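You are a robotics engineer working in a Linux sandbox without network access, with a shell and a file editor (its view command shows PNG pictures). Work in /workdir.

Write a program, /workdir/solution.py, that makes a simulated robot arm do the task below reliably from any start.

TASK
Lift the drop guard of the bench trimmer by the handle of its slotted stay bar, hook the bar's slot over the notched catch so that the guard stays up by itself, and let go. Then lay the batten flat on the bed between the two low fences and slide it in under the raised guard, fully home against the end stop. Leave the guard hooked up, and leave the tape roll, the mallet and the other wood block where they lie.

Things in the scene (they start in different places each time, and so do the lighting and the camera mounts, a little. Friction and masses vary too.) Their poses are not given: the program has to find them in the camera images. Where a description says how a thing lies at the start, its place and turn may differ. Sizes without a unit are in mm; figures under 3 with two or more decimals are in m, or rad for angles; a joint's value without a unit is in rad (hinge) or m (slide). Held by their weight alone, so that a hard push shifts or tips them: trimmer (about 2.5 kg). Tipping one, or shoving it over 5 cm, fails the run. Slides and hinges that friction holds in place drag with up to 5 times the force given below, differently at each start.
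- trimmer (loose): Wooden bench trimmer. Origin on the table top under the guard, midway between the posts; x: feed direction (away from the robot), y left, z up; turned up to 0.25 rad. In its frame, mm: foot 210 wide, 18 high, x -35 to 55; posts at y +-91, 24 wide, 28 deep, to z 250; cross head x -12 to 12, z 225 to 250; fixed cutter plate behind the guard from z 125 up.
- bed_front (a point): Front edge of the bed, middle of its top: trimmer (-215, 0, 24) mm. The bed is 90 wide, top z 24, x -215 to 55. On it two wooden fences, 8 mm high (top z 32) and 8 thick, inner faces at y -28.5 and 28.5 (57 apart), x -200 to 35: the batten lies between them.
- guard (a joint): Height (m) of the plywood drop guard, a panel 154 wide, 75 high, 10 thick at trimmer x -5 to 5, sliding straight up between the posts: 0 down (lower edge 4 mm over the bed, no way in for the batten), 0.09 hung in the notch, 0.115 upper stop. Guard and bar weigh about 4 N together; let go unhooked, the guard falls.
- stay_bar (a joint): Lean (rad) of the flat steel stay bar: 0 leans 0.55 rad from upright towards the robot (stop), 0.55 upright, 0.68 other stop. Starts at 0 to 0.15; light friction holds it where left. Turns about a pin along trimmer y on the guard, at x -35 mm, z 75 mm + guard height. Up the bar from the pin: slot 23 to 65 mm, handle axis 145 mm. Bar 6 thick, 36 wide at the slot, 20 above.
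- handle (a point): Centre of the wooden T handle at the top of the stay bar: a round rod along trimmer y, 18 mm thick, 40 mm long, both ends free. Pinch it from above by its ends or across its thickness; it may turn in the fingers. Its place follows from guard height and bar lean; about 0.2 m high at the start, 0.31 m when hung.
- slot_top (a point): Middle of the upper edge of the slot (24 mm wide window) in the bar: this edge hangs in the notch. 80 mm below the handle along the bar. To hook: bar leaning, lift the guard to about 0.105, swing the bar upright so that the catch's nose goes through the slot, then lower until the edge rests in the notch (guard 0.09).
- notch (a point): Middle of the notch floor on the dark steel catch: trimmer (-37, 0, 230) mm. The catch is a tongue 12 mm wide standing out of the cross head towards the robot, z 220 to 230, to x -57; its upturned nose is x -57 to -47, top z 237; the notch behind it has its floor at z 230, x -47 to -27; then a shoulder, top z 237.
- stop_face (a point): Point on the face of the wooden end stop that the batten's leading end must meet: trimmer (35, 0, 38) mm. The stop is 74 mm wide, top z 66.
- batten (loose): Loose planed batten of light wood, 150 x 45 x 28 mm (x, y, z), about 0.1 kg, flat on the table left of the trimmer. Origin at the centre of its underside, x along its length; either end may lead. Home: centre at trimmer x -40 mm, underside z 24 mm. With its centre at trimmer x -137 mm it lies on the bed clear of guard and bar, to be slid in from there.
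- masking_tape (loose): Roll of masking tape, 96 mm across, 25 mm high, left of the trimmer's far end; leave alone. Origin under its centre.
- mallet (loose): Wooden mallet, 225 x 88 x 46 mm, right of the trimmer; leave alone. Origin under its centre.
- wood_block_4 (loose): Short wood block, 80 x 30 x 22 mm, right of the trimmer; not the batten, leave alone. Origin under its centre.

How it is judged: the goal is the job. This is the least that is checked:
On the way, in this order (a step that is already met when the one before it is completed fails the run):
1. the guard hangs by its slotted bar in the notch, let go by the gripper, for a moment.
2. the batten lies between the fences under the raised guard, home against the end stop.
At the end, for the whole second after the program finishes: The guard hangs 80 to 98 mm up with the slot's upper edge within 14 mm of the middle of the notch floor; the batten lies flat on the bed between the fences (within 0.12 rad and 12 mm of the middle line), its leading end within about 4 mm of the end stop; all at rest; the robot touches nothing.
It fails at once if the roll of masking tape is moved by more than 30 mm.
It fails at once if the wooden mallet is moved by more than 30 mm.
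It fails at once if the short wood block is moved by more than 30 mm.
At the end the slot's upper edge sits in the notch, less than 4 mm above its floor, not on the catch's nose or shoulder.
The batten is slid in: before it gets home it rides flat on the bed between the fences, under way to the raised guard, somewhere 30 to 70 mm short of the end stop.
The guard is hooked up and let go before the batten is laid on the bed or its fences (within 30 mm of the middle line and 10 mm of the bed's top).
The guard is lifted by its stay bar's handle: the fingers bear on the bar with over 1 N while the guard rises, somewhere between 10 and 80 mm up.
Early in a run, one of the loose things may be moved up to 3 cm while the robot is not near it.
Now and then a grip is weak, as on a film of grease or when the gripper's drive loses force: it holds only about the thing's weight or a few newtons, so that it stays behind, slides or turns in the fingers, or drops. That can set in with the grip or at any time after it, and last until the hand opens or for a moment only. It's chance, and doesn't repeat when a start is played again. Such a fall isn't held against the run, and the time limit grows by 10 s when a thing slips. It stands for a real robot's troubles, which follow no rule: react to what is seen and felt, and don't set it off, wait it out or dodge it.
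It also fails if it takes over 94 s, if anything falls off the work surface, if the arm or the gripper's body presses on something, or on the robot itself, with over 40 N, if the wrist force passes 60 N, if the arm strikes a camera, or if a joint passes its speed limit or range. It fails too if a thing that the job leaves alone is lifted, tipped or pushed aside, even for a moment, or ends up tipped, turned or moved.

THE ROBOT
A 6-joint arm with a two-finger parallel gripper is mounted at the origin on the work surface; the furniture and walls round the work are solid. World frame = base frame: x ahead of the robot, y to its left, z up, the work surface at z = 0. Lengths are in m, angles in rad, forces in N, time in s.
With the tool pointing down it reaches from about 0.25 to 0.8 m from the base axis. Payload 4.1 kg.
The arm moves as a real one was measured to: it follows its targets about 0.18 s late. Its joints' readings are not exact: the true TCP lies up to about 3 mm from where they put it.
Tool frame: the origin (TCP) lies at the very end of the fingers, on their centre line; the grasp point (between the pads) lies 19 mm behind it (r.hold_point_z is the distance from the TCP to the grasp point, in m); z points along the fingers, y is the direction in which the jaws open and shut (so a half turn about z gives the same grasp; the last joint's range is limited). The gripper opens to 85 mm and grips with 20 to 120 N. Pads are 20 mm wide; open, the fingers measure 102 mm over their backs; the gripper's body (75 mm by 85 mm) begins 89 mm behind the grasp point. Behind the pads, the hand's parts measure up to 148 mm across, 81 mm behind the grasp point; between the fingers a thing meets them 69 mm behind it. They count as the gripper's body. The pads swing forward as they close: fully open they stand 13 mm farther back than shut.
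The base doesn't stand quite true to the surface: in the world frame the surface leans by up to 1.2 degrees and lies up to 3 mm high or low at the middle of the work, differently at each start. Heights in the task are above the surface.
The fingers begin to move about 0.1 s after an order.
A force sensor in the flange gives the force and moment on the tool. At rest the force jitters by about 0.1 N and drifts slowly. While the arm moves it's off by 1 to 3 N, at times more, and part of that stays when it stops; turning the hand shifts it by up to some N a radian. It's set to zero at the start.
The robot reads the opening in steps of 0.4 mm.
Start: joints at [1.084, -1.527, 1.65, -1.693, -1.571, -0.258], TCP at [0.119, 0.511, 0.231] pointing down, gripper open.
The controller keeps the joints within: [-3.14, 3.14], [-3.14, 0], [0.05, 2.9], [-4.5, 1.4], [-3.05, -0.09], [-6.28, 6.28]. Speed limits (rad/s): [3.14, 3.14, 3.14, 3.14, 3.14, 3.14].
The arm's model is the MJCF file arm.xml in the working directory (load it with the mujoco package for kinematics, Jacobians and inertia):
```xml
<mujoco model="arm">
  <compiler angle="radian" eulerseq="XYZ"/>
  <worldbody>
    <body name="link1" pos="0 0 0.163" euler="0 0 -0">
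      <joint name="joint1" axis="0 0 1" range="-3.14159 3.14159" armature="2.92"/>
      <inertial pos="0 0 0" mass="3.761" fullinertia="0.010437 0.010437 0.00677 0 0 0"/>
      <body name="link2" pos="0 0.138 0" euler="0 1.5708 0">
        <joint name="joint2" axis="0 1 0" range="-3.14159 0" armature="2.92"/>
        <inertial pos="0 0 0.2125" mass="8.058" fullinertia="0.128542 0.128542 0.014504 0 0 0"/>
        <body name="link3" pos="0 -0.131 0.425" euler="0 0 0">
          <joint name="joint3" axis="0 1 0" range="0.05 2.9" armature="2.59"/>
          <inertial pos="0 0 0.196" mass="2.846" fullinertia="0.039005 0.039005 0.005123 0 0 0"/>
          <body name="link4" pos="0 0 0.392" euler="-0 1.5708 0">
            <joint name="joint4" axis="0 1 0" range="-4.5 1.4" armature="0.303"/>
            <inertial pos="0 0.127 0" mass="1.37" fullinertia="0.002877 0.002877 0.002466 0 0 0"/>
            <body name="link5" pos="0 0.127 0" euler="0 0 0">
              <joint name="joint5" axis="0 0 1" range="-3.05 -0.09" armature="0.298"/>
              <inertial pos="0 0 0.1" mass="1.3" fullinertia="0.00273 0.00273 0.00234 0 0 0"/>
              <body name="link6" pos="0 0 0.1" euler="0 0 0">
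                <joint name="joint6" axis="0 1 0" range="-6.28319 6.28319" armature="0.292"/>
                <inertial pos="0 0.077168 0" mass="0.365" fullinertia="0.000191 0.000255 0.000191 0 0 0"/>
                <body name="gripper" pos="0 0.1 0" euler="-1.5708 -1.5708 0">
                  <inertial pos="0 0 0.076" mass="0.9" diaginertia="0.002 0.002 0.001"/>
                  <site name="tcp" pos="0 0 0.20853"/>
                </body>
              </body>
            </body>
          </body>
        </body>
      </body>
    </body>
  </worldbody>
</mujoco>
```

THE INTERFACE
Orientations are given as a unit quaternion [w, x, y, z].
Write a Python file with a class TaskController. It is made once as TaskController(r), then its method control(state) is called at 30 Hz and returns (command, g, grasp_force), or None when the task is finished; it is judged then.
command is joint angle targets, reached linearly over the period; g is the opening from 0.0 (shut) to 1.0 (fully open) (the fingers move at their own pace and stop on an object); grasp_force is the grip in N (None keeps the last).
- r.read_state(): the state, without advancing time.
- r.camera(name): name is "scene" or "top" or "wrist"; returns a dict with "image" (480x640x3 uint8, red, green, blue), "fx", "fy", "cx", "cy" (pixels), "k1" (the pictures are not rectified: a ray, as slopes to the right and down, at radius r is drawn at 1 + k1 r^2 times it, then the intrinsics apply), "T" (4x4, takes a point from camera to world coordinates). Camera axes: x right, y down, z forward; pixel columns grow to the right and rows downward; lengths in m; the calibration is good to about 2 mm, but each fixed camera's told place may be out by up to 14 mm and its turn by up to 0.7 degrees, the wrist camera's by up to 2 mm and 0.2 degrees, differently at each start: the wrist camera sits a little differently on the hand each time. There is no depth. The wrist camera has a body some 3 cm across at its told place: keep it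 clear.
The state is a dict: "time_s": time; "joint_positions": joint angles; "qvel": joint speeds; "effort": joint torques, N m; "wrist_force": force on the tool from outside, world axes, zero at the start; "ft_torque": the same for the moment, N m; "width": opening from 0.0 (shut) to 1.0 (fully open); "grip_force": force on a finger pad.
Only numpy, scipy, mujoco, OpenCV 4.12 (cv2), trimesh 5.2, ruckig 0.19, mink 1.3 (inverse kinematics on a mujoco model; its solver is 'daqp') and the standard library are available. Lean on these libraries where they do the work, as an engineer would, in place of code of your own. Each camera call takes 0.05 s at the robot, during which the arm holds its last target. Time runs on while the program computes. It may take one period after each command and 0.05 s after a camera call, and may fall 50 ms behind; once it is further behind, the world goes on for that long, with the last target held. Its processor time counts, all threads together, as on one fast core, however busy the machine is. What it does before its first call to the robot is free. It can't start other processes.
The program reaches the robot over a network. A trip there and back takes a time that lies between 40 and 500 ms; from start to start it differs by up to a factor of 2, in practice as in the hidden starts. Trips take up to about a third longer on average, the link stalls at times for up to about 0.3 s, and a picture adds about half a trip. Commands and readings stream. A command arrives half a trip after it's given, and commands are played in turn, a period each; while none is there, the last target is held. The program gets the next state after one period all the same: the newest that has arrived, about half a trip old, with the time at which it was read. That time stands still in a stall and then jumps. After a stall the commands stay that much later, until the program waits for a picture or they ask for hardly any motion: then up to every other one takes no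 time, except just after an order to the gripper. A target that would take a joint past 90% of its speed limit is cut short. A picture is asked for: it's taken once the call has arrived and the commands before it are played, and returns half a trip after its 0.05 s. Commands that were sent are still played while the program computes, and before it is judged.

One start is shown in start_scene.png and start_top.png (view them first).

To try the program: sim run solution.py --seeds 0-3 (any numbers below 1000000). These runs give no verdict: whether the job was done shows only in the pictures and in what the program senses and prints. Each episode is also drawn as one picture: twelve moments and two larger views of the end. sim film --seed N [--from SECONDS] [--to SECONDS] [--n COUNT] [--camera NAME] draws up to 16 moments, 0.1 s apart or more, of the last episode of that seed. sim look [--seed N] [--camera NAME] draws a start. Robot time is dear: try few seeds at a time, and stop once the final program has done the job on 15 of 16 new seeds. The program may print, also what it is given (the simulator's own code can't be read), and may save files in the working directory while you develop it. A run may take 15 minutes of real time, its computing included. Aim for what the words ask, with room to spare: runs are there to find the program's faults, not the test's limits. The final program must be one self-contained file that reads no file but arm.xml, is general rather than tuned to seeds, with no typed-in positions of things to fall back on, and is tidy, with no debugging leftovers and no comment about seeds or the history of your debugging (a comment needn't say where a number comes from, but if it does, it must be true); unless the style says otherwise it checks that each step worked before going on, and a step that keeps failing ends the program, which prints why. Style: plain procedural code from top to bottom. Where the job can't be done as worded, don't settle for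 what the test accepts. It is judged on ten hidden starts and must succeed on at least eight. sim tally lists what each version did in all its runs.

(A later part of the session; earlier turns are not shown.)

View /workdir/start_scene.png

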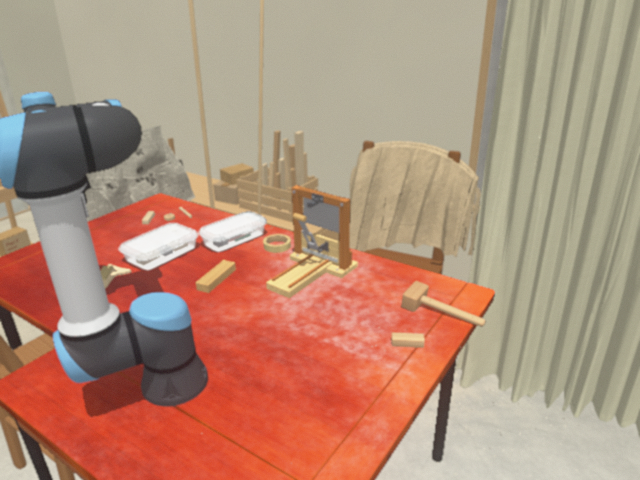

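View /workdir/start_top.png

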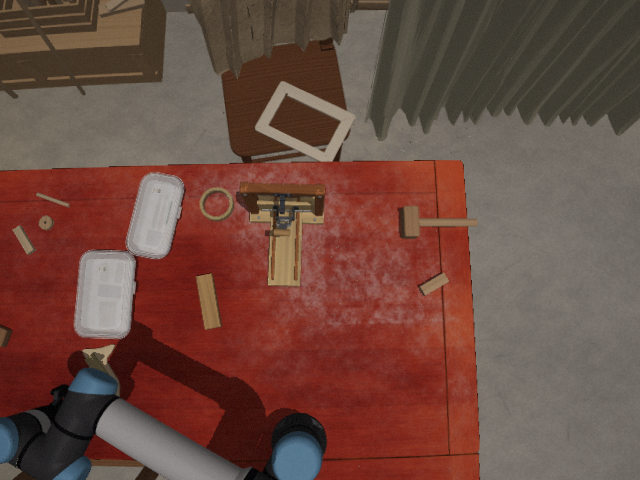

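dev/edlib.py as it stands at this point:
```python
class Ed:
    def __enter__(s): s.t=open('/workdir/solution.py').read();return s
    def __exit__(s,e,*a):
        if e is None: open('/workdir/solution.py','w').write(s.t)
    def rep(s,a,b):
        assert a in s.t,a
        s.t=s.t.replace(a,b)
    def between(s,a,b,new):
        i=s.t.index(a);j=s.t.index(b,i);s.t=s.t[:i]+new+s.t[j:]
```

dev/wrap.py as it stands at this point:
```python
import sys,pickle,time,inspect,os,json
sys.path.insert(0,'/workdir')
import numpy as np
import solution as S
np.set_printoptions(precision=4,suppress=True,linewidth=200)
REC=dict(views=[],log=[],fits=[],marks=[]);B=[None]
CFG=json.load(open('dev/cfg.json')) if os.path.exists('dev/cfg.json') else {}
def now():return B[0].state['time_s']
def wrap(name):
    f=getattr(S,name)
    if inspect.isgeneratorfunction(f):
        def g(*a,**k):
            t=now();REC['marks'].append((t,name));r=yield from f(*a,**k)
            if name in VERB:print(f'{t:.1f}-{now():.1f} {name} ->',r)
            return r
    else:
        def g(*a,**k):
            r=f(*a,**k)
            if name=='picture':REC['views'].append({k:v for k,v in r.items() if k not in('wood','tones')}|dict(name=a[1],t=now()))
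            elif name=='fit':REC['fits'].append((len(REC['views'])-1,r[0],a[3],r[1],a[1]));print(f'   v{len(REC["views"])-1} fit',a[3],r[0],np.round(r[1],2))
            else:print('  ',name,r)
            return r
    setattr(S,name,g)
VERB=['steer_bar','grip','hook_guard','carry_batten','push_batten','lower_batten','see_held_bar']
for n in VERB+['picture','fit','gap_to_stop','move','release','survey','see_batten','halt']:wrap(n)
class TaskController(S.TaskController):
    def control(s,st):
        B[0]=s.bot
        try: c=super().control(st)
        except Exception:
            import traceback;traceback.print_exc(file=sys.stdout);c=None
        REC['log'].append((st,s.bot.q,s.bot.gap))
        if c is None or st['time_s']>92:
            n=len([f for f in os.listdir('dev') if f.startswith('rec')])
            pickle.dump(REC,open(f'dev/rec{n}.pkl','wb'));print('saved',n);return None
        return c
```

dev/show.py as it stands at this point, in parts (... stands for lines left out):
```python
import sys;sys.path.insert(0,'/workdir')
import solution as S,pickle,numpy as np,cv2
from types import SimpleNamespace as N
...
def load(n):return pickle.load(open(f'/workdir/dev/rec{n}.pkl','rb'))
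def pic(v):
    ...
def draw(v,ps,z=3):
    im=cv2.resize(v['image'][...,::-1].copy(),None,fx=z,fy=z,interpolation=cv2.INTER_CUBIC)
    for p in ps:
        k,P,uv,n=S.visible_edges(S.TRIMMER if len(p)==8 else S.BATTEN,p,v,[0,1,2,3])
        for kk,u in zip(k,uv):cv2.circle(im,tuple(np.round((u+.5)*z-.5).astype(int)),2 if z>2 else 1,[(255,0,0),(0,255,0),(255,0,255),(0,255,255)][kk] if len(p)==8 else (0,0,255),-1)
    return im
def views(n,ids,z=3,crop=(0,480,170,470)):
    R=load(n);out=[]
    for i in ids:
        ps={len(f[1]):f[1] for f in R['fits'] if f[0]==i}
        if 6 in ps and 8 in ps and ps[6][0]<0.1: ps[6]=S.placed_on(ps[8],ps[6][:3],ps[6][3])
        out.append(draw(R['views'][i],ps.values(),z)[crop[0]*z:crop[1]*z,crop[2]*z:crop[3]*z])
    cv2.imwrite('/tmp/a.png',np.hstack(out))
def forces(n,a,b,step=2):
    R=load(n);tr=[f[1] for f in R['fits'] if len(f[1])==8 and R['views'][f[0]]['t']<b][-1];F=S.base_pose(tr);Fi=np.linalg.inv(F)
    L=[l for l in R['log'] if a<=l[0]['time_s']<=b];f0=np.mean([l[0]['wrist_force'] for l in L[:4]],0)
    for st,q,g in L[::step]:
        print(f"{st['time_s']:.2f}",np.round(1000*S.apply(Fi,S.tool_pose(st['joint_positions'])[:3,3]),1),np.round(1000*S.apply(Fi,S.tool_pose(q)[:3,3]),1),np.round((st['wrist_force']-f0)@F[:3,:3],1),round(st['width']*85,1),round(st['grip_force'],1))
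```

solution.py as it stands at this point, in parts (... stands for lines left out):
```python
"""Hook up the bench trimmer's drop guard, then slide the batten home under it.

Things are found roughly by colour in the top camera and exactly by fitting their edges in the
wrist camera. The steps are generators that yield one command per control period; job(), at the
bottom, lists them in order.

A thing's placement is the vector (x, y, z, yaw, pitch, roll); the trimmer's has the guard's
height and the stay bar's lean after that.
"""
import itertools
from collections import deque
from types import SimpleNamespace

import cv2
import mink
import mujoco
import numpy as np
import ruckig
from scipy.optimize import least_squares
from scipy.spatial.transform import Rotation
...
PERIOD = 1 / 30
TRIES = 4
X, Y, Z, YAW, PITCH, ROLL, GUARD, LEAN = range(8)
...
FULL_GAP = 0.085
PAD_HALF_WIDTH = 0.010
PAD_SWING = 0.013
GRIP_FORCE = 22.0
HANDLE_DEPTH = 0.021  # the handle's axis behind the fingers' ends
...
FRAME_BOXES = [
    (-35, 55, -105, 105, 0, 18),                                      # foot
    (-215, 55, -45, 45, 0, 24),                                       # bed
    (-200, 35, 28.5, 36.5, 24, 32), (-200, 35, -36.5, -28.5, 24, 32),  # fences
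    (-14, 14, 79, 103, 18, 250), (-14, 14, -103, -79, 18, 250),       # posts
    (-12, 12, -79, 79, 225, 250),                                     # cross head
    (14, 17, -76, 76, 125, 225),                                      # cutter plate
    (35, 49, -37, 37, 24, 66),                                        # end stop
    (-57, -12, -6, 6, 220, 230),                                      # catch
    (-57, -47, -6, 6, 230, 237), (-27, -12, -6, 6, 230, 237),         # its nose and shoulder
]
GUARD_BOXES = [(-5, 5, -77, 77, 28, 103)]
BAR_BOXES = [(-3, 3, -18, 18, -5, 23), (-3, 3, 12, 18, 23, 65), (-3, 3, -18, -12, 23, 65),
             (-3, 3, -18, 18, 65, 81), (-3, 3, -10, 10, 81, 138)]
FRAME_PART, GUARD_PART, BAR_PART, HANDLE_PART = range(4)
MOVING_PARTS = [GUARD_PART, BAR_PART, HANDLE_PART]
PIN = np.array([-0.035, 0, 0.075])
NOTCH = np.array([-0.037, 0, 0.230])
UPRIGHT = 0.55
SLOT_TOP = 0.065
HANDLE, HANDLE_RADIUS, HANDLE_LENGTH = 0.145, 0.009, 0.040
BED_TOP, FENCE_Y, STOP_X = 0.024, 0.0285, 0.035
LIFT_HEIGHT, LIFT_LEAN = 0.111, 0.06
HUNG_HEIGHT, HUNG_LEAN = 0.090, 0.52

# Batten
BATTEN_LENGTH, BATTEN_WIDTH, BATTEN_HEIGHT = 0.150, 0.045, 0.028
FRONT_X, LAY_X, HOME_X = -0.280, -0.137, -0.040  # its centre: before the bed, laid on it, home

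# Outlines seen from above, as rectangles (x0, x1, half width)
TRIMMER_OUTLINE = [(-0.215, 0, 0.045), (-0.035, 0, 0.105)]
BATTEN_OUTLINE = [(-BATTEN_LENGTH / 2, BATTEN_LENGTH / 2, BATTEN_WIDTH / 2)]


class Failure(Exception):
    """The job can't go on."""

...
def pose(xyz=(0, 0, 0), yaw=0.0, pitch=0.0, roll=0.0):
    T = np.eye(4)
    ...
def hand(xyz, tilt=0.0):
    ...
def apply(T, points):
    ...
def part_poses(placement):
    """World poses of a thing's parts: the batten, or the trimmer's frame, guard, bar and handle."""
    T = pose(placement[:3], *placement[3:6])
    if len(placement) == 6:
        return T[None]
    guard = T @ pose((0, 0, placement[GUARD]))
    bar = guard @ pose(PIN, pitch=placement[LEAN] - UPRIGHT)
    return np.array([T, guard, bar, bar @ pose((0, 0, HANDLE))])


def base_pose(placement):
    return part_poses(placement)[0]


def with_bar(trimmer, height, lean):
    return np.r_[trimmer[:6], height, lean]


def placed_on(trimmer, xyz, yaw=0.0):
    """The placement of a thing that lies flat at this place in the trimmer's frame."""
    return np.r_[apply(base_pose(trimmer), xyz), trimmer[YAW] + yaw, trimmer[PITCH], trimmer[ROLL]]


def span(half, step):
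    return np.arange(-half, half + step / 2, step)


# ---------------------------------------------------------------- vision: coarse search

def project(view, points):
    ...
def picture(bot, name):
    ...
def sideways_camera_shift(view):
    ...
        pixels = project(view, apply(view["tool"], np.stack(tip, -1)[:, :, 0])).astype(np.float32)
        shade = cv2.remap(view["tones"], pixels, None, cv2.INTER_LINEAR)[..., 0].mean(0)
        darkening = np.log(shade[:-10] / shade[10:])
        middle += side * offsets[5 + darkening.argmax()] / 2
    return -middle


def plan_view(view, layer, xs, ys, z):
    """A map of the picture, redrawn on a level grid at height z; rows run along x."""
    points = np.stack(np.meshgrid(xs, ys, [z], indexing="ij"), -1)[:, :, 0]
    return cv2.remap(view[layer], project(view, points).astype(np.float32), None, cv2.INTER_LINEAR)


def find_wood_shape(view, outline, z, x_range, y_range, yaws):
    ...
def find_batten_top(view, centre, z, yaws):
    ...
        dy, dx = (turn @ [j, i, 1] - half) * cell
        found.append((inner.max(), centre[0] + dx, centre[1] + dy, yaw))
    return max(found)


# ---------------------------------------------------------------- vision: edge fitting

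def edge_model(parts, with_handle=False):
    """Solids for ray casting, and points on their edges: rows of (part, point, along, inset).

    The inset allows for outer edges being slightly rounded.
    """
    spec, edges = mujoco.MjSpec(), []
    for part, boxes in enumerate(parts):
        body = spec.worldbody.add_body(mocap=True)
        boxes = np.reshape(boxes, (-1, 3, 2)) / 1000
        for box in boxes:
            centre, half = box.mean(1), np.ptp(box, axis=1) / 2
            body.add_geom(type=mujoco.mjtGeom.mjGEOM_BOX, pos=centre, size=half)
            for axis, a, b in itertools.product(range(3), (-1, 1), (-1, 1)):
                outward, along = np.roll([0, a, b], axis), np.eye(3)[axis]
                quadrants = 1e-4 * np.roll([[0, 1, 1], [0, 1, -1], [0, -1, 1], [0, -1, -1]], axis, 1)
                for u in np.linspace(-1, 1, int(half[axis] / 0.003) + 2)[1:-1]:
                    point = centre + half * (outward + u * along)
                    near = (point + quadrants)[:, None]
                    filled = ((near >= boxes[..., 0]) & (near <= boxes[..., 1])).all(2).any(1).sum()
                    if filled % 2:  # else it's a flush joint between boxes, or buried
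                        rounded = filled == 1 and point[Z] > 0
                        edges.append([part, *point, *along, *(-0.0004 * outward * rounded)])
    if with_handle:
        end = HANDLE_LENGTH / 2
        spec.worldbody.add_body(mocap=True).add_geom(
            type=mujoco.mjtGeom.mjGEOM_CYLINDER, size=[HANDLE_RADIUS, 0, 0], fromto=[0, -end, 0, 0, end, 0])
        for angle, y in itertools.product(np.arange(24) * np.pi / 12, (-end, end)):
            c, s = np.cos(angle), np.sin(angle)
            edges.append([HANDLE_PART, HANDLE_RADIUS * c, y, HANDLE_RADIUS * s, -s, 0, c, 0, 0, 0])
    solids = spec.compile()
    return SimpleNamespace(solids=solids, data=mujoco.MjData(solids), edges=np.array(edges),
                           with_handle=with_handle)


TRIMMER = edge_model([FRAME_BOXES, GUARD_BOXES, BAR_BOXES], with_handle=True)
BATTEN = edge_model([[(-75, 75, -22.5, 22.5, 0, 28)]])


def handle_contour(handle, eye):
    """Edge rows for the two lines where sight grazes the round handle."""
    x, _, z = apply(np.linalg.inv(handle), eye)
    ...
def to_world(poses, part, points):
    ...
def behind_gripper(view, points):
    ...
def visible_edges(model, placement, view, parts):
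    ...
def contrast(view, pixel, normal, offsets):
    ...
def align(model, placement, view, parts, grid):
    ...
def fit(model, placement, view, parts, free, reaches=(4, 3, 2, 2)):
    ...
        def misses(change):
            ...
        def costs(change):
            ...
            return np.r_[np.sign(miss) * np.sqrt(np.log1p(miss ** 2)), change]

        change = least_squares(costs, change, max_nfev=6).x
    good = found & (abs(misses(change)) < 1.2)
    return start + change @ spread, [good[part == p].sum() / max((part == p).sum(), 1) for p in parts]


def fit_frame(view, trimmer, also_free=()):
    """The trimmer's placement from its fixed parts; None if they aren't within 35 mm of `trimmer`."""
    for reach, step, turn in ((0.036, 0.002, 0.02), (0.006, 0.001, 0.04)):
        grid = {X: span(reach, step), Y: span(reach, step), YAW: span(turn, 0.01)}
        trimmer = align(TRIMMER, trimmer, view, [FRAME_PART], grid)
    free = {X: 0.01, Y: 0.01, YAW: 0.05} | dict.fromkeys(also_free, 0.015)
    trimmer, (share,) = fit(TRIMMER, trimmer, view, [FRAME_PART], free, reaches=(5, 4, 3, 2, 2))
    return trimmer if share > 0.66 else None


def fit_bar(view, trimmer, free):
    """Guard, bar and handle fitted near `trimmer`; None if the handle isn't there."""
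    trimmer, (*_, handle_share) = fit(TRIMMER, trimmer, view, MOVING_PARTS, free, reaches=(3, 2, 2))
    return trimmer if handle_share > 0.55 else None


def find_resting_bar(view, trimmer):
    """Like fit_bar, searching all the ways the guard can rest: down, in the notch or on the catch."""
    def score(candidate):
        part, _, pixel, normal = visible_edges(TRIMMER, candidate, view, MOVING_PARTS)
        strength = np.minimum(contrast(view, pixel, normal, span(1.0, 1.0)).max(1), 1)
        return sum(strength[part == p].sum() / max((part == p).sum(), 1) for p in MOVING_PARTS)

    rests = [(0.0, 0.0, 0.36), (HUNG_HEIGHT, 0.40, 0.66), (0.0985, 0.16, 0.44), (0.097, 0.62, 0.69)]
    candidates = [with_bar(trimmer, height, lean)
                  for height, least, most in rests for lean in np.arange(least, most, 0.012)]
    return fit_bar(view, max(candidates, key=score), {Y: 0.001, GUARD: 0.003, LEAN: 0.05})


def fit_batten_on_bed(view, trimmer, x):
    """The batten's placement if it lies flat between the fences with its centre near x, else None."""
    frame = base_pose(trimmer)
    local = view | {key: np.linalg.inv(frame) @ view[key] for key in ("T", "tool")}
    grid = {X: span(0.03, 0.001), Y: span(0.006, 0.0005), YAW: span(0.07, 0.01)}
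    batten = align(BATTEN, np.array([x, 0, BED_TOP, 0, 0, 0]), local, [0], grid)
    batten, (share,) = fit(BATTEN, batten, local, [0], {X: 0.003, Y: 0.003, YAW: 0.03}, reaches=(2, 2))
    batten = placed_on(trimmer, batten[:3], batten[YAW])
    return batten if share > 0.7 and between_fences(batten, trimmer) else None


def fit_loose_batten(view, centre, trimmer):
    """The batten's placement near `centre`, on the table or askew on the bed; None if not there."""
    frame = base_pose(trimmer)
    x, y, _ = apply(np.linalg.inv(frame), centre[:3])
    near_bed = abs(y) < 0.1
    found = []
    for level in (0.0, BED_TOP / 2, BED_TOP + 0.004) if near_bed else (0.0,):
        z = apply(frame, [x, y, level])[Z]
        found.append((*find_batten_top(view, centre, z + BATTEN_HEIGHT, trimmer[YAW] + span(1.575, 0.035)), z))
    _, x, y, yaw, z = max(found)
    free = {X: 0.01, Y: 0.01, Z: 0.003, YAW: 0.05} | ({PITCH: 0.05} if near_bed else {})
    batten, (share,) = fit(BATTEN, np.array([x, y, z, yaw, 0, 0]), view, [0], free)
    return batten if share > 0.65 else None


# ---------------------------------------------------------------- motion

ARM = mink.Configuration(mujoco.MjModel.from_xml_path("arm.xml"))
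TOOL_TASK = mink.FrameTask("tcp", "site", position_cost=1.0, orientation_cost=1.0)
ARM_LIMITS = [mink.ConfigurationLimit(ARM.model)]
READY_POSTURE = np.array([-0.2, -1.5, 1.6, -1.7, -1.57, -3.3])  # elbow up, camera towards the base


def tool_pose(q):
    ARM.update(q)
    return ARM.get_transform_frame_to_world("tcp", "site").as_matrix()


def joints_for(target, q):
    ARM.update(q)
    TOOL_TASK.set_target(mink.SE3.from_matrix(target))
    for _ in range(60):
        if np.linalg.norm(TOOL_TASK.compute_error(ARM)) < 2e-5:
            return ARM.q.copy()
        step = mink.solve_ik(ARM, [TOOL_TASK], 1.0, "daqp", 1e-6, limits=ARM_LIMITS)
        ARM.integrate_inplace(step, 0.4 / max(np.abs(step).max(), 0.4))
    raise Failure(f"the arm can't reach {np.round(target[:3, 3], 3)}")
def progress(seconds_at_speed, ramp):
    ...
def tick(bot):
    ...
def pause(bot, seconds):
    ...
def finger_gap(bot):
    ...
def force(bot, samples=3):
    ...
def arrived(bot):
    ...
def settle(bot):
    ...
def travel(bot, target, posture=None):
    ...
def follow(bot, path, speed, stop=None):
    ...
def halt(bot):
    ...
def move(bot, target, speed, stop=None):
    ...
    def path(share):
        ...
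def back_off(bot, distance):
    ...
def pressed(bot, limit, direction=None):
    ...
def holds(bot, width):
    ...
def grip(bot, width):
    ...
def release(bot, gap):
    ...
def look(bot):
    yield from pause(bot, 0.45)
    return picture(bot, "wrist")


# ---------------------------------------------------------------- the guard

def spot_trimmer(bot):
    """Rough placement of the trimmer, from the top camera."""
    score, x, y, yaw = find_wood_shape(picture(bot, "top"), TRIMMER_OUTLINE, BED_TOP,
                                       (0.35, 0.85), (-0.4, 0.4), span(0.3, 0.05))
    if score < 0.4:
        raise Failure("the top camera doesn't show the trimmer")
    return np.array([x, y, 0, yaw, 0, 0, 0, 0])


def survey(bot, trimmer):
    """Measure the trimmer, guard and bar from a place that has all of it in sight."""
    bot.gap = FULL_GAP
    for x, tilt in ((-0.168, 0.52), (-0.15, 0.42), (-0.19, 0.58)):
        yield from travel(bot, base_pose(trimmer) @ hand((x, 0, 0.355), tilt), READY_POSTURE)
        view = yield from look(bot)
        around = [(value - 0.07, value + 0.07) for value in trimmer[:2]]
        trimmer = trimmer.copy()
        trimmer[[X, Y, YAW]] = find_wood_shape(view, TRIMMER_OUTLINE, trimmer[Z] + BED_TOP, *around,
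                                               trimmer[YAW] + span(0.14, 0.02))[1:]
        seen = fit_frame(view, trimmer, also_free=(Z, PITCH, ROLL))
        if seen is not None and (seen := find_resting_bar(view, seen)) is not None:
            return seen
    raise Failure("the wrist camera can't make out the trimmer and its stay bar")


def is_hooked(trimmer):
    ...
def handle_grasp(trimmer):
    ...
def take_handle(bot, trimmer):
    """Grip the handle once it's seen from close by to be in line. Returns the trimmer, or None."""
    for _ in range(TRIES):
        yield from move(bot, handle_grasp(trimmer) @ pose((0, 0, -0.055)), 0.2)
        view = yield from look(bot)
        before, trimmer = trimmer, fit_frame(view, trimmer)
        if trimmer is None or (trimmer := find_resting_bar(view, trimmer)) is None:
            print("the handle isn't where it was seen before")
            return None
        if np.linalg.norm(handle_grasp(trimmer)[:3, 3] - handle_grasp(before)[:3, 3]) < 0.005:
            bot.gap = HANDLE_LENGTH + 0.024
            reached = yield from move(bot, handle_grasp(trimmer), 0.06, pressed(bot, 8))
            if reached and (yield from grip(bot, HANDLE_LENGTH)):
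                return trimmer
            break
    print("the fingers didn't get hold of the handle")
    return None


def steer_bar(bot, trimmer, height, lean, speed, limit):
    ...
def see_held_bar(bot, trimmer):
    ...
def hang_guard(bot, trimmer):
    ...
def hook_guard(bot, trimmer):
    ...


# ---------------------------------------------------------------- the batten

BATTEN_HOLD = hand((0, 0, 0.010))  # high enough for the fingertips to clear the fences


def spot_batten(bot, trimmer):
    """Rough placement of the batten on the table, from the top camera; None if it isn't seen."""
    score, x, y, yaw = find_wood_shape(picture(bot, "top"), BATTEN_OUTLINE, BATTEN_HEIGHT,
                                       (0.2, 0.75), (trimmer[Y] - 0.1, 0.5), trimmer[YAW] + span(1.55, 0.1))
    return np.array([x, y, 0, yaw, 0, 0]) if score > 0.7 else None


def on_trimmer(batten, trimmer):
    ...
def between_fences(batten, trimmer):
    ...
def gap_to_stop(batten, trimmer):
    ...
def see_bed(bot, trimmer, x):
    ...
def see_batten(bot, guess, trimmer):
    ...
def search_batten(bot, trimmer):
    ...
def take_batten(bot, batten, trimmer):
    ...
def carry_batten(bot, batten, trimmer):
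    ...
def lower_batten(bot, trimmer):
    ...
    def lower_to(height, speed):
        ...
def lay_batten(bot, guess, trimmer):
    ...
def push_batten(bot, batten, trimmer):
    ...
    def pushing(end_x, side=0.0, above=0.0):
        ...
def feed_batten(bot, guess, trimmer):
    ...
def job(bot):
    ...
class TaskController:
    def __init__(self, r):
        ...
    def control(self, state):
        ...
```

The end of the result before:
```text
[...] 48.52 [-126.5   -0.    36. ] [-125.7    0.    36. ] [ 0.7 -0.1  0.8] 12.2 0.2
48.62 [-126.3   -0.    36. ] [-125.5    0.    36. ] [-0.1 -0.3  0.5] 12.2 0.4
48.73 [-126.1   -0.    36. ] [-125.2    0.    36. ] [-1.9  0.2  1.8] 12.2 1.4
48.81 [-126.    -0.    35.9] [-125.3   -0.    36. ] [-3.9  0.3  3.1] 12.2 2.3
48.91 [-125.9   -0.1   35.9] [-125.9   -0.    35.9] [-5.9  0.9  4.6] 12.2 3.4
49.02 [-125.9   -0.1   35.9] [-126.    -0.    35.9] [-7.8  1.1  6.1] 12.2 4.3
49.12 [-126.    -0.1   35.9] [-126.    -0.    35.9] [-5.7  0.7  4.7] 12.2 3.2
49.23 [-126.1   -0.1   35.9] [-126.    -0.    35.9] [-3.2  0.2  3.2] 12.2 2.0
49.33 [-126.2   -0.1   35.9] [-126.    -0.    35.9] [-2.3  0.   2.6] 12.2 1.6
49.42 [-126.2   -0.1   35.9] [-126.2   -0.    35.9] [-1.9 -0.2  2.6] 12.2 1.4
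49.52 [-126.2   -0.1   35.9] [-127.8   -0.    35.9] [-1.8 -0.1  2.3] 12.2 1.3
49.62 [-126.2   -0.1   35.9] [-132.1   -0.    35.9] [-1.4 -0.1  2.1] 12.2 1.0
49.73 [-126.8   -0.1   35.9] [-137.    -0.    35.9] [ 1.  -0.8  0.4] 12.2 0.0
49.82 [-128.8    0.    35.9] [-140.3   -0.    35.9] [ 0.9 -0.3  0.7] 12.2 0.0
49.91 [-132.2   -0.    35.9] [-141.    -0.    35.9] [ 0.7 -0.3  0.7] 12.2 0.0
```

```bash
cd /workdir/dev; python - <<'E'
from edlib import *
with Ed() as e:
    e.rep('''A thing's placement is the vector (x, y, z, yaw, pitch, roll); the trimmer's has the guard's
height and the stay bar's lean after that.''','''A thing's placement is the vector (x, y, z, yaw, pitch, roll). The trimmer's is in the world frame
and goes on with the guard's height and the stay bar's lean. The batten's is in the trimmer's
frame, whose z = 0 is the table top.''')
    e.between("def placed_on","def span(half","")
    e.rep('''def edge_model(parts, with_handle=False):''','''def edge_model(parts, rounding=0.0, with_handle=False):''')
    e.rep("The inset allows for outer edges being slightly rounded.","The inset allows for rounded outer edges, which lie `rounding` inside the box when seen aslant.")
    e.rep("-0.0004 * outward","-rounding * outward")
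    e.rep("BAR_BOXES], with_handle=True)","BAR_BOXES], rounding=0.0004, with_handle=True)")
    e.rep('''def plan_view(''','''def from_trimmer(view, trimmer):
    """The same picture, with camera and tool placed in the trimmer's frame."""
    return view | {key: np.linalg.inv(base_pose(trimmer)) @ view[key] for key in ("T", "tool")}


def plan_view(''')
    e.between("def fit_frame","# ---------------------------------------------------------------- motion",'''def fit_frame(view, trimmer, also_free=()):
    """The trimmer's placement from its fixed parts, and the share of their edges that was found."""
    free = {X: 0.01, Y: 0.01, YAW: 0.05} | dict.fromkeys(also_free, 0.015)
    trimmer, (share,) = fit(TRIMMER, trimmer, view, [FRAME_PART], free)
    return trimmer, share


def find_frame(view, trimmer, also_free=()):
    """Like fit_frame, for a trimmer that may be up to 35 mm from where it's expected."""
    for reach, step, turn in ((0.036, 0.002, 0.02), (0.006, 0.001, 0.04)):
        grid = {X: span(reach, step), Y: span(reach, step), YAW: span(turn, 0.01)}
        trimmer = align(TRIMMER, trimmer, view, [FRAME_PART], grid)
    return fit_frame(view, trimmer, also_free)


def fit_bar(view, trimmer, free):
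    """Guard, bar and handle fitted near `trimmer`; None if the handle isn't there."""
    trimmer, (*_, handle_share) = fit(TRIMMER, trimmer, view, MOVING_PARTS, free, reaches=(3, 2, 2))
    return trimmer if handle_share > 0.55 else None


def find_trimmer(view, trimmer, also_free=()):
    """The whole trimmer with its guard at rest: down, in the notch or on the catch. Else None."""
    def score(candidate):
        part, _, pixel, normal = visible_edges(TRIMMER, candidate, view, MOVING_PARTS)
        strength = np.minimum(contrast(view, pixel, normal, span(1.0, 1.0)).max(1), 1)
        return sum(strength[part == p].sum() / max((part == p).sum(), 1) for p in MOVING_PARTS)

    trimmer, _ = find_frame(view, trimmer, also_free)
    candidates = [with_bar(trimmer, height, lean)
                  for height, least, most in RESTS for lean in np.arange(least, most, 0.012)]
    trimmer, share = fit_frame(view, max(candidates, key=score), also_free)
    return fit_bar(view, trimmer, {Y: 0.001, GUARD: 0.003, LEAN: 0.05}) if share > FRAME_SHARE else None


def batten_ends(batten):
    """The middles of the trailing and the leading lower edge."""
    return apply(base_pose(batten), [[-BATTEN_LENGTH / 2, 0, 0], [BATTEN_LENGTH / 2, 0, 0]])


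def between_fences(batten):
    ends = batten_ends(batten)
    return (abs(ends[:, Y]).max() < FENCE_Y - BATTEN_WIDTH / 2 + 0.002
            and abs(ends[:, Z] - BED_TOP).max() < 0.006)


def flat_on_bed(x):
    return np.array([x, 0, BED_TOP, 0, 0, 0])


def find_batten_on_bed(view, x):
    """The batten if it lies flat between the fences with its centre near x, else None."""
    grid = {X: span(0.03, 0.001), Y: span(0.006, 0.0005), YAW: span(0.07, 0.01)}
    batten = align(BATTEN, flat_on_bed(x), view, [0], grid)
    batten, (share,) = fit(BATTEN, batten, view, [0], {X: 0.003, Y: 0.003, YAW: 0.03}, reaches=(2, 2))
    return batten if share > 0.7 and between_fences(batten) else None


def find_loose_batten(view, guess):
    """The batten near `guess`, on the table or askew on the bed; None if it isn't there."""
    near_bed = abs(guess[Y]) < 0.1
    levels = (0.0, BED_TOP / 2, BED_TOP + 0.004) if near_bed else (0.0,)
    yaws = guess[YAW] + span(np.pi / 2, 0.035)
    _, x, y, yaw, z = max((*find_batten_top(view, guess, z + BATTEN_HEIGHT, yaws), z) for z in levels)
    if abs(yaw) > 1.75:  # take the other end as leading, so that the camera stays on the robot's side
        yaw -= np.pi * np.sign(yaw)
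    free = {X: 0.01, Y: 0.01, Z: 0.003, YAW: 0.05} | ({PITCH: 0.05} if near_bed else {})
    batten, (share,) = fit(BATTEN, np.array([x, y, z, yaw, 0, 0]), view, [0], free)
    return batten if share > 0.65 else None


''')
    e.rep("HUNG_HEIGHT, HUNG_LEAN = 0.090, 0.52\n","""HUNG_HEIGHT, HUNG_LEAN = 0.090, 0.52
# Ways the guard can rest, as (height, least lean, most lean): down; on the nose, notch, shoulder
RESTS = [(0.0, 0.0, 0.36), (0.0985, 0.16, 0.44), (HUNG_HEIGHT, 0.40, 0.66), (0.097, 0.62, 0.69)]
FRAME_SHARE = 0.66  # of the fixed parts' edges, for a fit to be believed
""")
    e.rep('''        seen = fit_frame(view, trimmer, also_free=(Z, PITCH, ROLL))
        if seen is not None and (seen := find_resting_bar(view, seen)) is not None:
''','''        seen = find_trimmer(view, trimmer, also_free=(Z, PITCH, ROLL))
        if seen is not None:
''')
    e.rep('''        before, trimmer = trimmer, fit_frame(view, trimmer)
        if trimmer is None or (trimmer := find_resting_bar(view, trimmer)) is None:
''','''        before, trimmer = trimmer, find_trimmer(view, trimmer)
        if trimmer is None:
''')
    e.rep('''def spot_trimmer(bot):
    """Rough placement of the trimmer, from the top camera."""
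    score, x, y, yaw = find_wood_shape(picture(bot, "top"), TRIMMER_OUTLINE, BED_TOP,
                                       (0.35, 0.85), (-0.4, 0.4), span(0.3, 0.05))''','''def spot_trimmer(top_view):
    """Rough placement of the trimmer, anywhere ahead of the robot."""
    score, x, y, yaw = find_wood_shape(top_view, TRIMMER_OUTLINE, BED_TOP,
                                       (0.35, 0.85), (-0.4, 0.4), span(0.3, 0.05))''')
    e.between("def spot_batten","class TaskController",'''def spot_batten(top_view, trimmer):
    """Rough placement of the batten on the table, left of or before the trimmer; None if not seen."""
    score, x, y, yaw = find_wood_shape(from_trimmer(top_view, trimmer), BATTEN_OUTLINE, BATTEN_HEIGHT,
                                       (-0.5, 0.1), (-0.1, 0.6), span(1.55, 0.1))
    return np.array([x, y, 0, yaw, 0, 0]) if score > 0.7 else None


def see_bed(bot, trimmer):
    """Look along the bed. Returns the view, in the trimmer's frame, and the trimmer measured anew."""
    bot.gap = FULL_GAP
    yield from travel(bot, base_pose(trimmer) @ hand((-0.17, 0, 0.17), 0.3))
    view = yield from look(bot)
    seen, share = find_frame(view, trimmer)
    if share > FRAME_SHARE:
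        trimmer = seen
    return from_trimmer(view, trimmer), trimmer


def see_batten(bot, guess, trimmer):
    """Measure the batten near `guess`. Returns it (None if it isn't there) and the trimmer."""
    if abs(guess[Y]) < 0.1 and guess[X] > BED_FRONT - 0.025:
        view, trimmer = yield from see_bed(bot, trimmer)
        batten = find_batten_on_bed(view, guess[X])
        if batten is not None:
            return batten, trimmer
    else:
        bot.gap = FULL_GAP
        above = pose((guess[X], guess[Y], 0.15), guess[YAW]) @ hand((0.015, 0, 0))
        yield from travel(bot, base_pose(trimmer) @ above)
        view = from_trimmer((yield from look(bot)), trimmer)
    return find_loose_batten(view, guess), trimmer


def search_batten(bot, trimmer):
    """Ask the top camera, from out of its way; failing that, look on the bed."""
    before, aside = (base_pose(trimmer) @ hand((-0.23, y, 0.28)) for y in (0, -0.25))
    yield from travel(bot, before)
    yield from travel(bot, aside)
    yield from pause(bot, 0.3)
    guess = spot_batten(picture(bot, "top"), trimmer)
    yield from travel(bot, before)
    batten, trimmer = yield from see_batten(bot, flat_on_bed(LAY_X) if guess is None else guess, trimmer)
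    if batten is None:
        raise Failure("the batten can't be found lying flat")
    return batten, trimmer


def take_batten(bot, batten, frame):
    """Grip the batten across its middle; True if it's held."""
    grasp = base_pose(batten) @ BATTEN_HOLD
    over_bed = abs(batten[Y]) < 0.1 and batten[X] > BED_FRONT - 0.02
    if over_bed:
        grasp[Z, 3] = max(grasp[Z, 3], FENCE_TOP + 0.002)
    bot.gap = BATTEN_WIDTH + 0.020
    yield from move(bot, frame @ pose((0, 0, 0.035)) @ grasp, 0.2)
    yield from settle(bot)
    reached = yield from move(bot, frame @ grasp, 0.015 if over_bed else 0.05, pressed(bot, 6))
    return reached and (yield from grip(bot, BATTEN_WIDTH))


def steer_batten(bot, target, speed, blocked):
    """Move the held batten to a pose; False if it's lost or blocked() on the way."""
    return (yield from move(bot, target @ BATTEN_HOLD, speed,
                            lambda: blocked() or not holds(bot, BATTEN_WIDTH)))


def carry_batten(bot, batten, frame):
    """Bring the held batten over the bed from the front, where a fall leaves it flat; True if there."""
    x, y, z = batten[:3]
    height = max(BED_TOP + 0.018, z + 0.014)
    route = [(pose((x, y, height), batten[YAW]), 0.1, 15)]  # pose, speed, force limit
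    if abs(y) > 0.07:
        route += [(pose((FRONT_X, side, height)), 0.2, 15) for side in (np.clip(y, -0.12, 0.12), 0)]
    route += [(pose((LAY_X, 0, height)), 0.08, 7)]
    for waypoint, speed, limit in route:
        if not (yield from steer_batten(bot, frame @ waypoint, speed, pressed(bot, limit))):
            return False
    return True


def lower_batten(bot, frame):
    """Lower the held batten; True if it's felt to touch at the height of the bed."""
    yield from pause(bot, 0.2)
    touched = pressed(bot, 3, frame[:3, Z])
    above, below = (frame @ pose((LAY_X, 0, BED_TOP + dz)) for dz in (0.004, -0.004))
    if not (yield from steer_batten(bot, above, 0.007, touched)):
        return False
    return not (yield from steer_batten(bot, below, 0.003, touched)) and holds(bot, BATTEN_WIDTH)


def lay_batten(bot, guess, trimmer):
    """Returns the placements of batten and trimmer once the batten lies between the fences."""
    for attempt in range(TRIES + 1):
        batten = None
        if guess is not None:
            batten, trimmer = yield from see_batten(bot, guess, trimmer)
        if batten is None:
            batten, trimmer = yield from search_batten(bot, trimmer)
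        if between_fences(batten):
            return batten, trimmer
        if attempt == TRIES:
            raise Failure("the batten won't lie between the fences")

        frame = base_pose(trimmer)
        laid = ((yield from take_batten(bot, batten, frame))
                and (yield from carry_batten(bot, batten, frame))
                and (yield from lower_batten(bot, frame)))
        left = np.linalg.inv(frame) @ tool_pose(bot.q) @ np.linalg.inv(BATTEN_HOLD)
        guess = np.r_[left[:3, 3], np.arctan2(left[Y, X], left[X, X]), 0, 0]
        yield from release(bot, BATTEN_WIDTH + 0.020)
        yield from back_off(bot, 0.05)
        if laid:  # touch has shown that it's on the bed; sight adds just where, if the light allows
            view, trimmer = yield from see_bed(bot, trimmer)
            batten = find_batten_on_bed(view, LAY_X)
            return (flat_on_bed(LAY_X) if batten is None else batten), trimmer
        print("the batten was missed, slipped or met something: looking for it again")


def push_batten(bot, batten, frame):
    """Push the batten's trailing end with the fingertips; True if the end stop is felt."""
    def pushing(end_x, side=0.0, above=0.0):
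        return frame @ hand((end_x - PAD_HALF_WIDTH, side, BED_TOP + 0.012 + above), tilt=0.2)

    x, y, _ = batten_ends(batten)[0]
    start, home = min(x, LAY_X - BATTEN_LENGTH / 2) - 0.015, STOP_X - BATTEN_LENGTH
    bot.gap = 0.012
    yield from move(bot, pushing(start, y, above=0.04), 0.2)
    yield from settle(bot)
    felt = False
    if ((yield from move(bot, pushing(start, y), 0.05, pressed(bot, 8)))
            and (yield from move(bot, pushing(home - 0.006), 0.04, pressed(bot, 8)))):
        yield from pause(bot, 0.2)
        felt = not (yield from move(bot, pushing(home + 0.004), 0.0025, pressed(bot, 3, -frame[:3, X])))
    yield from move(bot, pose(-0.015 * frame[:3, X]) @ tool_pose(bot.q), 0.06)
    yield from back_off(bot, 0.05)
    return felt


def feed_batten(bot, guess, trimmer):
    """Lay the batten on the bed and slide it in. Returns the trimmer once the batten is home."""
    for _ in range(TRIES):
        batten, trimmer = yield from lay_batten(bot, guess, trimmer)
        felt = yield from push_batten(bot, batten, base_pose(trimmer))
        view, trimmer = yield from see_bed(bot, trimmer)
        batten = find_batten_on_bed(view, HOME_X)
        if batten is None:
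            home = felt
        else:
            home = STOP_X - batten_ends(batten)[1, X] < (0.004 if felt else 0.0015)
        if home:
            return trimmer
        print("after the push the batten isn't against the end stop")
        guess = flat_on_bed(HOME_X) if batten is None else batten
    raise Failure("the batten won't go home")


# ---------------------------------------------------------------- the job

def job(bot):
    bot.camera_shift = sideways_camera_shift(picture(bot, "wrist"))
    top_view = picture(bot, "top")
    trimmer = yield from hook_guard(bot, spot_trimmer(top_view))
    trimmer = yield from feed_batten(bot, spot_batten(top_view, trimmer), trimmer)
    trimmer = yield from survey(bot, trimmer)
    if not is_hooked(trimmer):
        raise Failure("the guard has come off its catch")
    print("done: the guard is hooked up and the batten is home")


''')
    e.rep("BED_TOP, FENCE_Y, STOP_X = 0.024, 0.0285, 0.035","BED_FRONT, BED_TOP, FENCE_TOP, FENCE_Y, STOP_X = -0.215, 0.024, 0.032, 0.0285, 0.035")
    e.rep("TRIMMER_OUTLINE = [(-0.215,","TRIMMER_OUTLINE = [(BED_FRONT,")
    e.rep("World poses of a thing's parts","Poses of a thing's parts")
s=open('wrap.py').read()
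s=s.replace("'gap_to_stop',","")
s=s.replace("        REC['log'].append","""        c=inject(s,st,c)
        REC['log'].append""")
s=s.replace("class TaskController(","""FAULTS=CFG.get('faults',[]);ACT={}
def inject(s,st,c):
    # a fault opens the fingers a little for some periods, 'after' s into the n-th call of a step
    if c is None:return c
    for i,f in enumerate(FAULTS):
        ts=[t for t,n in REC['marks'] if n==f['step']]
        if i not in ACT and len(ts)>=f['n'] and st['time_s']>ts[f['n']-1]+f['after']:
            ACT[i]=f['ticks'];print(f"{st['time_s']:.1f} INJECT",f)
        if ACT.get(i,0)>0:
            ACT[i]-=1;return c[0],f['gap']/.085,c[2]
    return c
class TaskController(""")
s=s.replace("'see_held_bar']","'see_held_bar','take_batten','steer_batten']").replace("if name in VERB:","if name in VERB and name!='steer_batten':")
open('wrap.py','w').write(s)
s=open('show.py').read()
i=s.index("def views");j=s.index("def forces")
s=s[:i]+'''def views(n,ids,z=3,crop=(0,480,170,470)):
    R=load(n);out=[]
    for i in ids:
        ps={len(f[1]):f[1] for f in R['fits'] if f[0]==i};v=R['views'][i]
        if 6 in ps:
            tr=[f[1] for f in R['fits'] if f[0]<=i and len(f[1])==8][-1];T=S.base_pose(tr)@S.base_pose(ps[6])
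            ps[6]=np.r_[T[:3,3],S.Rotation.from_matrix(T[:3,:3]).as_euler('ZYX')]
        out.append(draw(v,ps.values(),z)[crop[0]*z:crop[1]*z,crop[2]*z:crop[3]*z])
    cv2.imwrite('/tmp/a.png',np.hstack(out))
'''+s[j:]
open('show.py','w').write(s)
E
cd ..; sim run dev/wrap.py --seeds 11,19,20,25 2>&1 || true
```

```text
seed 11: ran (54.16 s, 1.73 s of it while the program computed)
  peaks (forces smoothed over 0.04 s; joint_speed as a share of its limit): {'wrist_N': 18.77, 'joint_speed': 0.7}
  printed:
       v2 fit [0] [ 0.6445 -0.0572 -0.0039 -0.2442 -0.0074  0.0004  0.      0.    ] [0.87]
       v2 fit [0] [ 0.6446 -0.0572 -0.0038 -0.2441 -0.0088  0.0005  0.      0.144 ] [0.87]
       v2 fit [1, 2, 3] [ 0.6446 -0.057  -0.0038 -0.2441 -0.0088  0.0005  0.0002  0.1504] [0.91 0.98 0.99]
       v3 fit [0] [ 0.644  -0.0574 -0.0038 -0.2453 -0.0088  0.0005  0.0002  0.1504] [0.94]
       v3 fit [0] [ 0.644  -0.0574 -0.0038 -0.2455 -0.0088  0.0005  0.      0.156 ] [0.94]
       v3 fit [1, 2, 3] [ 0.644  -0.0573 -0.0038 -0.2455 -0.0088  0.0005  0.0002  0.1516] [0.97 0.93 0.98]
    6.8-7.4 grip -> True
    7.4-9.8 steer_bar -> True
       v4 fit [1, 2, 3] [ 0.644  -0.057  -0.0038 -0.2455 -0.0088  0.0005  0.1106  0.0599] [0.96 0.84 0.99]
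    9.8-10.2 see_held_bar -> [ 0.644  -0.0573 -0.0038 -0.2455 -0.0088  0.0005  0.111   0.0599]
    10.2-13.0 steer_bar -> True
       v5 fit [1, 2, 3] [ 0.644  -0.0568 -0.0038 -0.2455 -0.0088  0.0005  0.1098  0.52  ] [0.97 0.72 0.99]
    13.0-13.5 see_held_bar -> [ 0.644  -0.0573 -0.0038 -0.2455 -0.0088  0.0005  0.111   0.52  ]
    13.5-15.4 steer_bar -> True
       v6 fit [0] [ 0.6445 -0.0571 -0.0038 -0.2447 -0.0075  0.0003  0.0002  0.1504] [0.78]
       v6 fit [0] [ 0.6448 -0.0571 -0.0033 -0.2445 -0.0117  0.0005  0.09    0.532 ] [0.91]
       v6 fit [1, 2, 3] [ 0.6448 -0.0569 -0.0033 -0.2445 -0.0117  0.0005  0.0901  0.5261] [1.   0.77 1.  ]
    0.0-18.4 hook_guard -> [ 0.6448 -0.0569 -0.0033 -0.2445 -0.0117  0.0005  0.0901  0.5261]
       v7 fit [0] [-0.3611  0.3139 -0.0009 -0.7779  0.      0.    ] [1.]
    23.8-24.5 grip -> True
    20.8-24.5 take_batten -> True
    24.5-31.5 carry_batten -> True
    31.5-36.4 lower_batten -> True
       v8 fit [0] [ 0.6439 -0.058  -0.0033 -0.244  -0.0117  0.0005  0.0901  0.5261] [0.95]
       v8 fit [0] [-0.1353  0.0017  0.024   0.0039  0.      0.    ] [0.87]
    39.0-49.6 push_batten -> True
       v9 fit [0] [ 0.644  -0.058  -0.0033 -0.2441 -0.0117  0.0005  0.0901  0.5261] [0.94]
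       v9 fit [0] [-0.0398 -0.0001  0.024   0.0042  0.      0.    ] [0.95]
       v10 fit [0] [ 0.6446 -0.057  -0.0036 -0.244  -0.0092  0.0003  0.0901  0.5261] [0.9]
       v10 fit [0] [ 0.6447 -0.0571 -0.0036 -0.2441 -0.0097  0.0002  0.09    0.52  ] [0.9]
       v10 fit [1, 2, 3] [ 0.6447 -0.0569 -0.0036 -0.2441 -0.0097  0.0002  0.0908  0.5142] [0.84 0.85 1.  ]
    done: the guard is hooked up and the batten is home
    saved 4
seed 19: ran (56.03 s, 1.62 s of it while the program computed)
  peaks (forces smoothed over 0.04 s; joint_speed as a share of its limit): {'wrist_N': 10.92, 'joint_speed': 0.68}
  printed:
       v2 fit [0] [ 0.6624 -0.1424 -0.0022 -0.2312 -0.0071  0.0166  0.      0.    ] [0.88]
       v2 fit [0] [ 0.6624 -0.1424 -0.0023 -0.2314 -0.007   0.0165  0.      0.012 ] [0.89]
       v2 fit [1, 2, 3] [ 0.6624 -0.1426 -0.0023 -0.2314 -0.007   0.0165 -0.0003  0.0103] [0.9  0.6  0.98]
       v3 fit [0] [ 0.6629 -0.1425 -0.0023 -0.232  -0.007   0.0165 -0.0003  0.0103] [0.92]
       v3 fit [0] [ 0.6628 -0.1425 -0.0023 -0.2321 -0.007   0.0165  0.      0.012 ] [0.93]
       v3 fit [1, 2, 3] [ 0.6628 -0.1423 -0.0023 -0.2321 -0.007   0.0165  0.0008  0.0095] [0.88 0.83 0.99]
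    6.9-7.6 grip -> True
    7.6-10.1 steer_bar -> True
       v4 fit [1, 2, 3] [ 0.6628 -0.1419 -0.0023 -0.2321 -0.007   0.0165  0.1105  0.06  ] [0.86 0.79 0.97]
    10.1-10.6 see_held_bar -> [ 0.6628 -0.1423 -0.0023 -0.2321 -0.007   0.0165  0.111   0.06  ]
    10.6-13.6 steer_bar -> True
       v5 fit [1, 2, 3] [ 0.6628 -0.1418 -0.0023 -0.2321 -0.007   0.0165  0.1104  0.52  ] [0.95 0.77 0.91]
    13.6-14.0 see_held_bar -> [ 0.6628 -0.1423 -0.0023 -0.2321 -0.007   0.0165  0.111   0.52  ]
    14.0-16.2 steer_bar -> True
       v6 fit [0] [ 0.6624 -0.1424 -0.0025 -0.2322 -0.0036  0.0165 -0.0003  0.0103] [0.76]
       v6 fit [0] [ 0.6628 -0.1425 -0.0021 -0.2319 -0.0082  0.0165  0.09    0.544 ] [0.91]
       v6 fit [1, 2, 3] [ 0.6628 -0.1423 -0.0021 -0.2319 -0.0082  0.0165  0.0905  0.5269] [0.77 0.85 1.  ]
    0.0-19.3 hook_guard -> [ 0.6628 -0.1423 -0.0021 -0.2319 -0.0082  0.0165  0.0905  0.5269]
       v7 fit [0] [-0.3637  0.4316 -0.0013 -0.3913  0.      0.    ] [0.86]
    25.2-25.8 grip -> True
    21.9-25.8 take_batten -> True
    25.8-33.4 carry_batten -> True
    33.4-38.1 lower_batten -> True
       v8 fit [0] [ 0.6627 -0.1433 -0.0021 -0.2306 -0.0082  0.0165  0.0905  0.5269] [0.89]
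       v8 fit [0] [-0.1362  0.0011  0.024  -0.0026  0.      0.    ] [0.87]
    40.6-51.5 push_batten -> True
       v9 fit [0] [ 0.6621 -0.1432 -0.0021 -0.2308 -0.0082  0.0165  0.0905  0.5269] [0.89]
       v9 fit [0] [-0.0395 -0.0014  0.024   0.023   0.      0.    ] [0.8]
       v10 fit [0] [ 0.663  -0.1424 -0.0025 -0.2316 -0.0082  0.0165  0.0905  0.5269] [0.9]
       v10 fit [0] [ 0.6629 -0.1424 -0.0026 -0.2315 -0.0073  0.0165  0.09    0.532 ] [0.9]
       v10 fit [1, 2, 3] [ 0.6629 -0.1423 -0.0026 -0.2315 -0.0073  0.0165  0.0912  0.5206] [0.77 0.82 1.  ]
    done: the guard is hooked up and the batten is home
    saved 5
seed 20: ran (57.5 s, 1.96 s of it while the program computed)
  peaks (forces smoothed over 0.04 s; joint_speed as a share of its limit): {'wrist_N': 13.06, 'joint_speed': 0.69}
  printed:
       v2 fit [0] [ 0.6378 -0.0556  0.0016  0.0007 -0.0175 -0.0104  0.      0.    ] [0.88]
       v2 fit [0] [ 0.6378 -0.0556  0.0016  0.0005 -0.0175 -0.0108  0.      0.084 ] [0.88]
       v2 fit [1, 2, 3] [ 0.6378 -0.0555  0.0016  0.0005 -0.0175 -0.0108  0.0002  0.0778] [0.98 0.76 0.99]
       v3 fit [0] [ 0.6181 -0.0642  0.0016  0.0027 -0.0175 -0.0108  0.0002  0.0778] [0.88]
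       v3 fit [0] [ 0.6181 -0.0642  0.0016  0.0028 -0.0175 -0.0108  0.      0.084 ] [0.87]
       v3 fit [1, 2, 3] [ 0.6181 -0.0637  0.0016  0.0028 -0.0175 -0.0108  0.0001  0.0785] [0.96 0.87 0.93]
       v4 fit [0] [ 0.6178 -0.0643  0.0016  0.0028 -0.0175 -0.0108  0.0001  0.0785] [0.85]
       v4 fit [0] [ 0.6178 -0.0643  0.0016  0.0027 -0.0175 -0.0108  0.      0.084 ] [0.86]
       v4 fit [1, 2, 3] [ 0.6178 -0.064   0.0016  0.0027 -0.0175 -0.0108  0.0003  0.0797] [0.96 0.66 0.95]
    8.6-9.2 grip -> True
    9.2-11.8 steer_bar -> True
       v5 fit [1, 2, 3] [ 0.6178 -0.0636  0.0016  0.0027 -0.0175 -0.0108  0.1103  0.06  ] [0.47 0.66 0.97]
    11.8-12.2 see_held_bar -> [ 0.6178 -0.064   0.0016  0.0027 -0.0175 -0.0108  0.111   0.06  ]
    12.2-15.2 steer_bar -> True
       v6 fit [1, 2, 3] [ 0.6178 -0.0633  0.0016  0.0027 -0.0175 -0.0108  0.1097  0.52  ] [0.73 0.69 0.99]
    15.2-15.6 see_held_bar -> [ 0.6178 -0.064   0.0016  0.0027 -0.0175 -0.0108  0.111   0.52  ]
    15.6-17.6 steer_bar -> True
       v7 fit [0] [ 0.6191 -0.0642  0.0012  0.0032 -0.0145 -0.0111  0.0002  0.0778] [0.76]
       v7 fit [0] [ 0.6195 -0.0643  0.001   0.003  -0.0145 -0.011   0.09    0.52  ] [0.86]
       v7 fit [1, 2, 3] [ 0.6195 -0.0642  0.001   0.003  -0.0145 -0.011   0.0897  0.5128] [0.91 0.82 0.99]
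    0.0-20.6 hook_guard -> [ 0.6195 -0.0642  0.001   0.003  -0.0145 -0.011   0.0897  0.5128]
       v8 fit [0] [-0.1734  0.2283  0.     -0.1258  0.      0.    ] [1.]
    26.2-26.8 grip -> True
    22.8-26.8 take_batten -> True
    26.8-33.7 carry_batten -> True
    33.7-38.7 lower_batten -> True
       v9 fit [0] [ 0.6185 -0.0647  0.001   0.0034 -0.0145 -0.011   0.0897  0.5128] [0.89]
       v9 fit [0] [-0.1359 -0.0002  0.024  -0.0065  0.      0.    ] [0.9]
    41.4-52.7 push_batten -> True
       v10 fit [0] [ 0.6186 -0.0647  0.001   0.0033 -0.0145 -0.011   0.0897  0.5128] [0.88]
       v10 fit [0] [-0.04   -0.001   0.024  -0.0013  0.      0.    ] [0.89]
       v11 fit [0] [ 0.6189 -0.0643  0.0019  0.0029 -0.0195 -0.0096  0.0897  0.5128] [0.85]
       v11 fit [0] [ 0.6189 -0.0643  0.002   0.0027 -0.0194 -0.0096  0.09    0.508 ] [0.85]
       v11 fit [1, 2, 3] [ 0.6189 -0.0642  0.002   0.0027 -0.0194 -0.0096  0.0902  0.5104] [0.93 0.9  0.99]
    done: the guard is hooked up and the batten is home
    saved 6
seed 25: ran (56.37 s, 1.72 s of it while the program computed)
  peaks (forces smoothed over 0.04 s; joint_speed as a share of its limit): {'wrist_N': 18.81, 'joint_speed': 0.7}
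  printed:
       v2 fit [0] [ 0.6796 -0.0805 -0.0033 -0.0755  0.0167 -0.008   0.      0.    ] [0.91]
       v2 fit [0] [ 0.6796 -0.0805 -0.0033 -0.0754  0.0168 -0.008   0.      0.072 ] [0.91]
       v2 fit [1, 2, 3] [ 0.6796 -0.0805 -0.0033 -0.0754  0.0168 -0.008   0.0001  0.0599] [0.99 0.96 0.98]
       v3 fit [0] [ 0.68   -0.08   -0.0033 -0.0751  0.0168 -0.008   0.0001  0.0599] [0.88]
       v3 fit [0] [ 0.68   -0.0801 -0.0033 -0.0754  0.0168 -0.008   0.      0.06  ] [0.92]
       v3 fit [1, 2, 3] [ 0.68   -0.0801 -0.0033 -0.0754  0.0168 -0.008   0.0001  0.0591] [0.99 0.88 0.94]
    7.1-7.8 grip -> True
    7.8-10.5 steer_bar -> True
       v4 fit [1, 2, 3] [ 0.68   -0.08   -0.0033 -0.0754  0.0168 -0.008   0.1105  0.06  ] [0.82 0.83 1.  ]
    10.5-11.0 see_held_bar -> [ 0.68   -0.0801 -0.0033 -0.0754  0.0168 -0.008   0.111   0.06  ]
    11.0-13.9 steer_bar -> True
       v5 fit [1, 2, 3] [ 0.68   -0.08   -0.0033 -0.0754  0.0168 -0.008   0.1103  0.52  ] [0.95 0.76 1.  ]
    13.9-14.3 see_held_bar -> [ 0.68   -0.0801 -0.0033 -0.0754  0.0168 -0.008   0.111   0.52  ]
    14.3-16.3 steer_bar -> True
       v6 fit [0] [ 0.6794 -0.0803 -0.0026 -0.0744  0.0182 -0.0087  0.0001  0.0599] [0.81]
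       v6 fit [0] [ 0.6796 -0.0804 -0.0026 -0.0752  0.0174 -0.0091  0.09    0.52  ] [0.91]
       v6 fit [1, 2, 3] [ 0.6796 -0.0808 -0.0026 -0.0752  0.0174 -0.0091  0.0895  0.5226] [1.   0.89 1.  ]
    0.0-19.5 hook_guard -> [ 0.6796 -0.0808 -0.0026 -0.0752  0.0174 -0.0091  0.0895  0.5226]
       v7 fit [0] [-0.2641  0.198  -0.0003 -1.1262  0.      0.    ] [1.]
    25.1-25.8 grip -> True
    21.9-25.8 take_batten -> True
    25.8-32.7 carry_batten -> True
    32.7-37.9 lower_batten -> True
       v8 fit [0] [ 0.6797 -0.0805 -0.0026 -0.0754  0.0174 -0.0091  0.0895  0.5226] [0.9]
       v8 fit [0] [-0.137  -0.0007  0.024   0.      0.      0.    ] [0.95]
    40.5-51.7 push_batten -> True
       v9 fit [0] [ 0.6797 -0.0806 -0.0026 -0.0763  0.0174 -0.0091  0.0895  0.5226] [0.87]
       v9 fit [0] [-0.0398 -0.0002  0.024   0.0012  0.      0.    ] [0.84]
       v10 fit [0] [ 0.6794 -0.0804 -0.0027 -0.0752  0.0189 -0.0094  0.0895  0.5226] [0.88]
       v10 fit [0] [ 0.6794 -0.0804 -0.0027 -0.0753  0.0189 -0.0095  0.09    0.52  ] [0.88]
       v10 fit [1, 2, 3] [ 0.6794 -0.0807 -0.0027 -0.0753  0.0189 -0.0095  0.0894  0.5221] [1.   0.89 0.99]
    done: the guard is hooked up and the batten is home
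    saved 7
seed 11 drawn, picture: /workdir/pics/film_11_11.png
seed 19 drawn, picture: /workdir/pics/film_11_19.png
seed 20 drawn, picture: /workdir/pics/film_11_20.png
seed 25 drawn, picture: /workdir/pics/film_11_25.png
4 run
```

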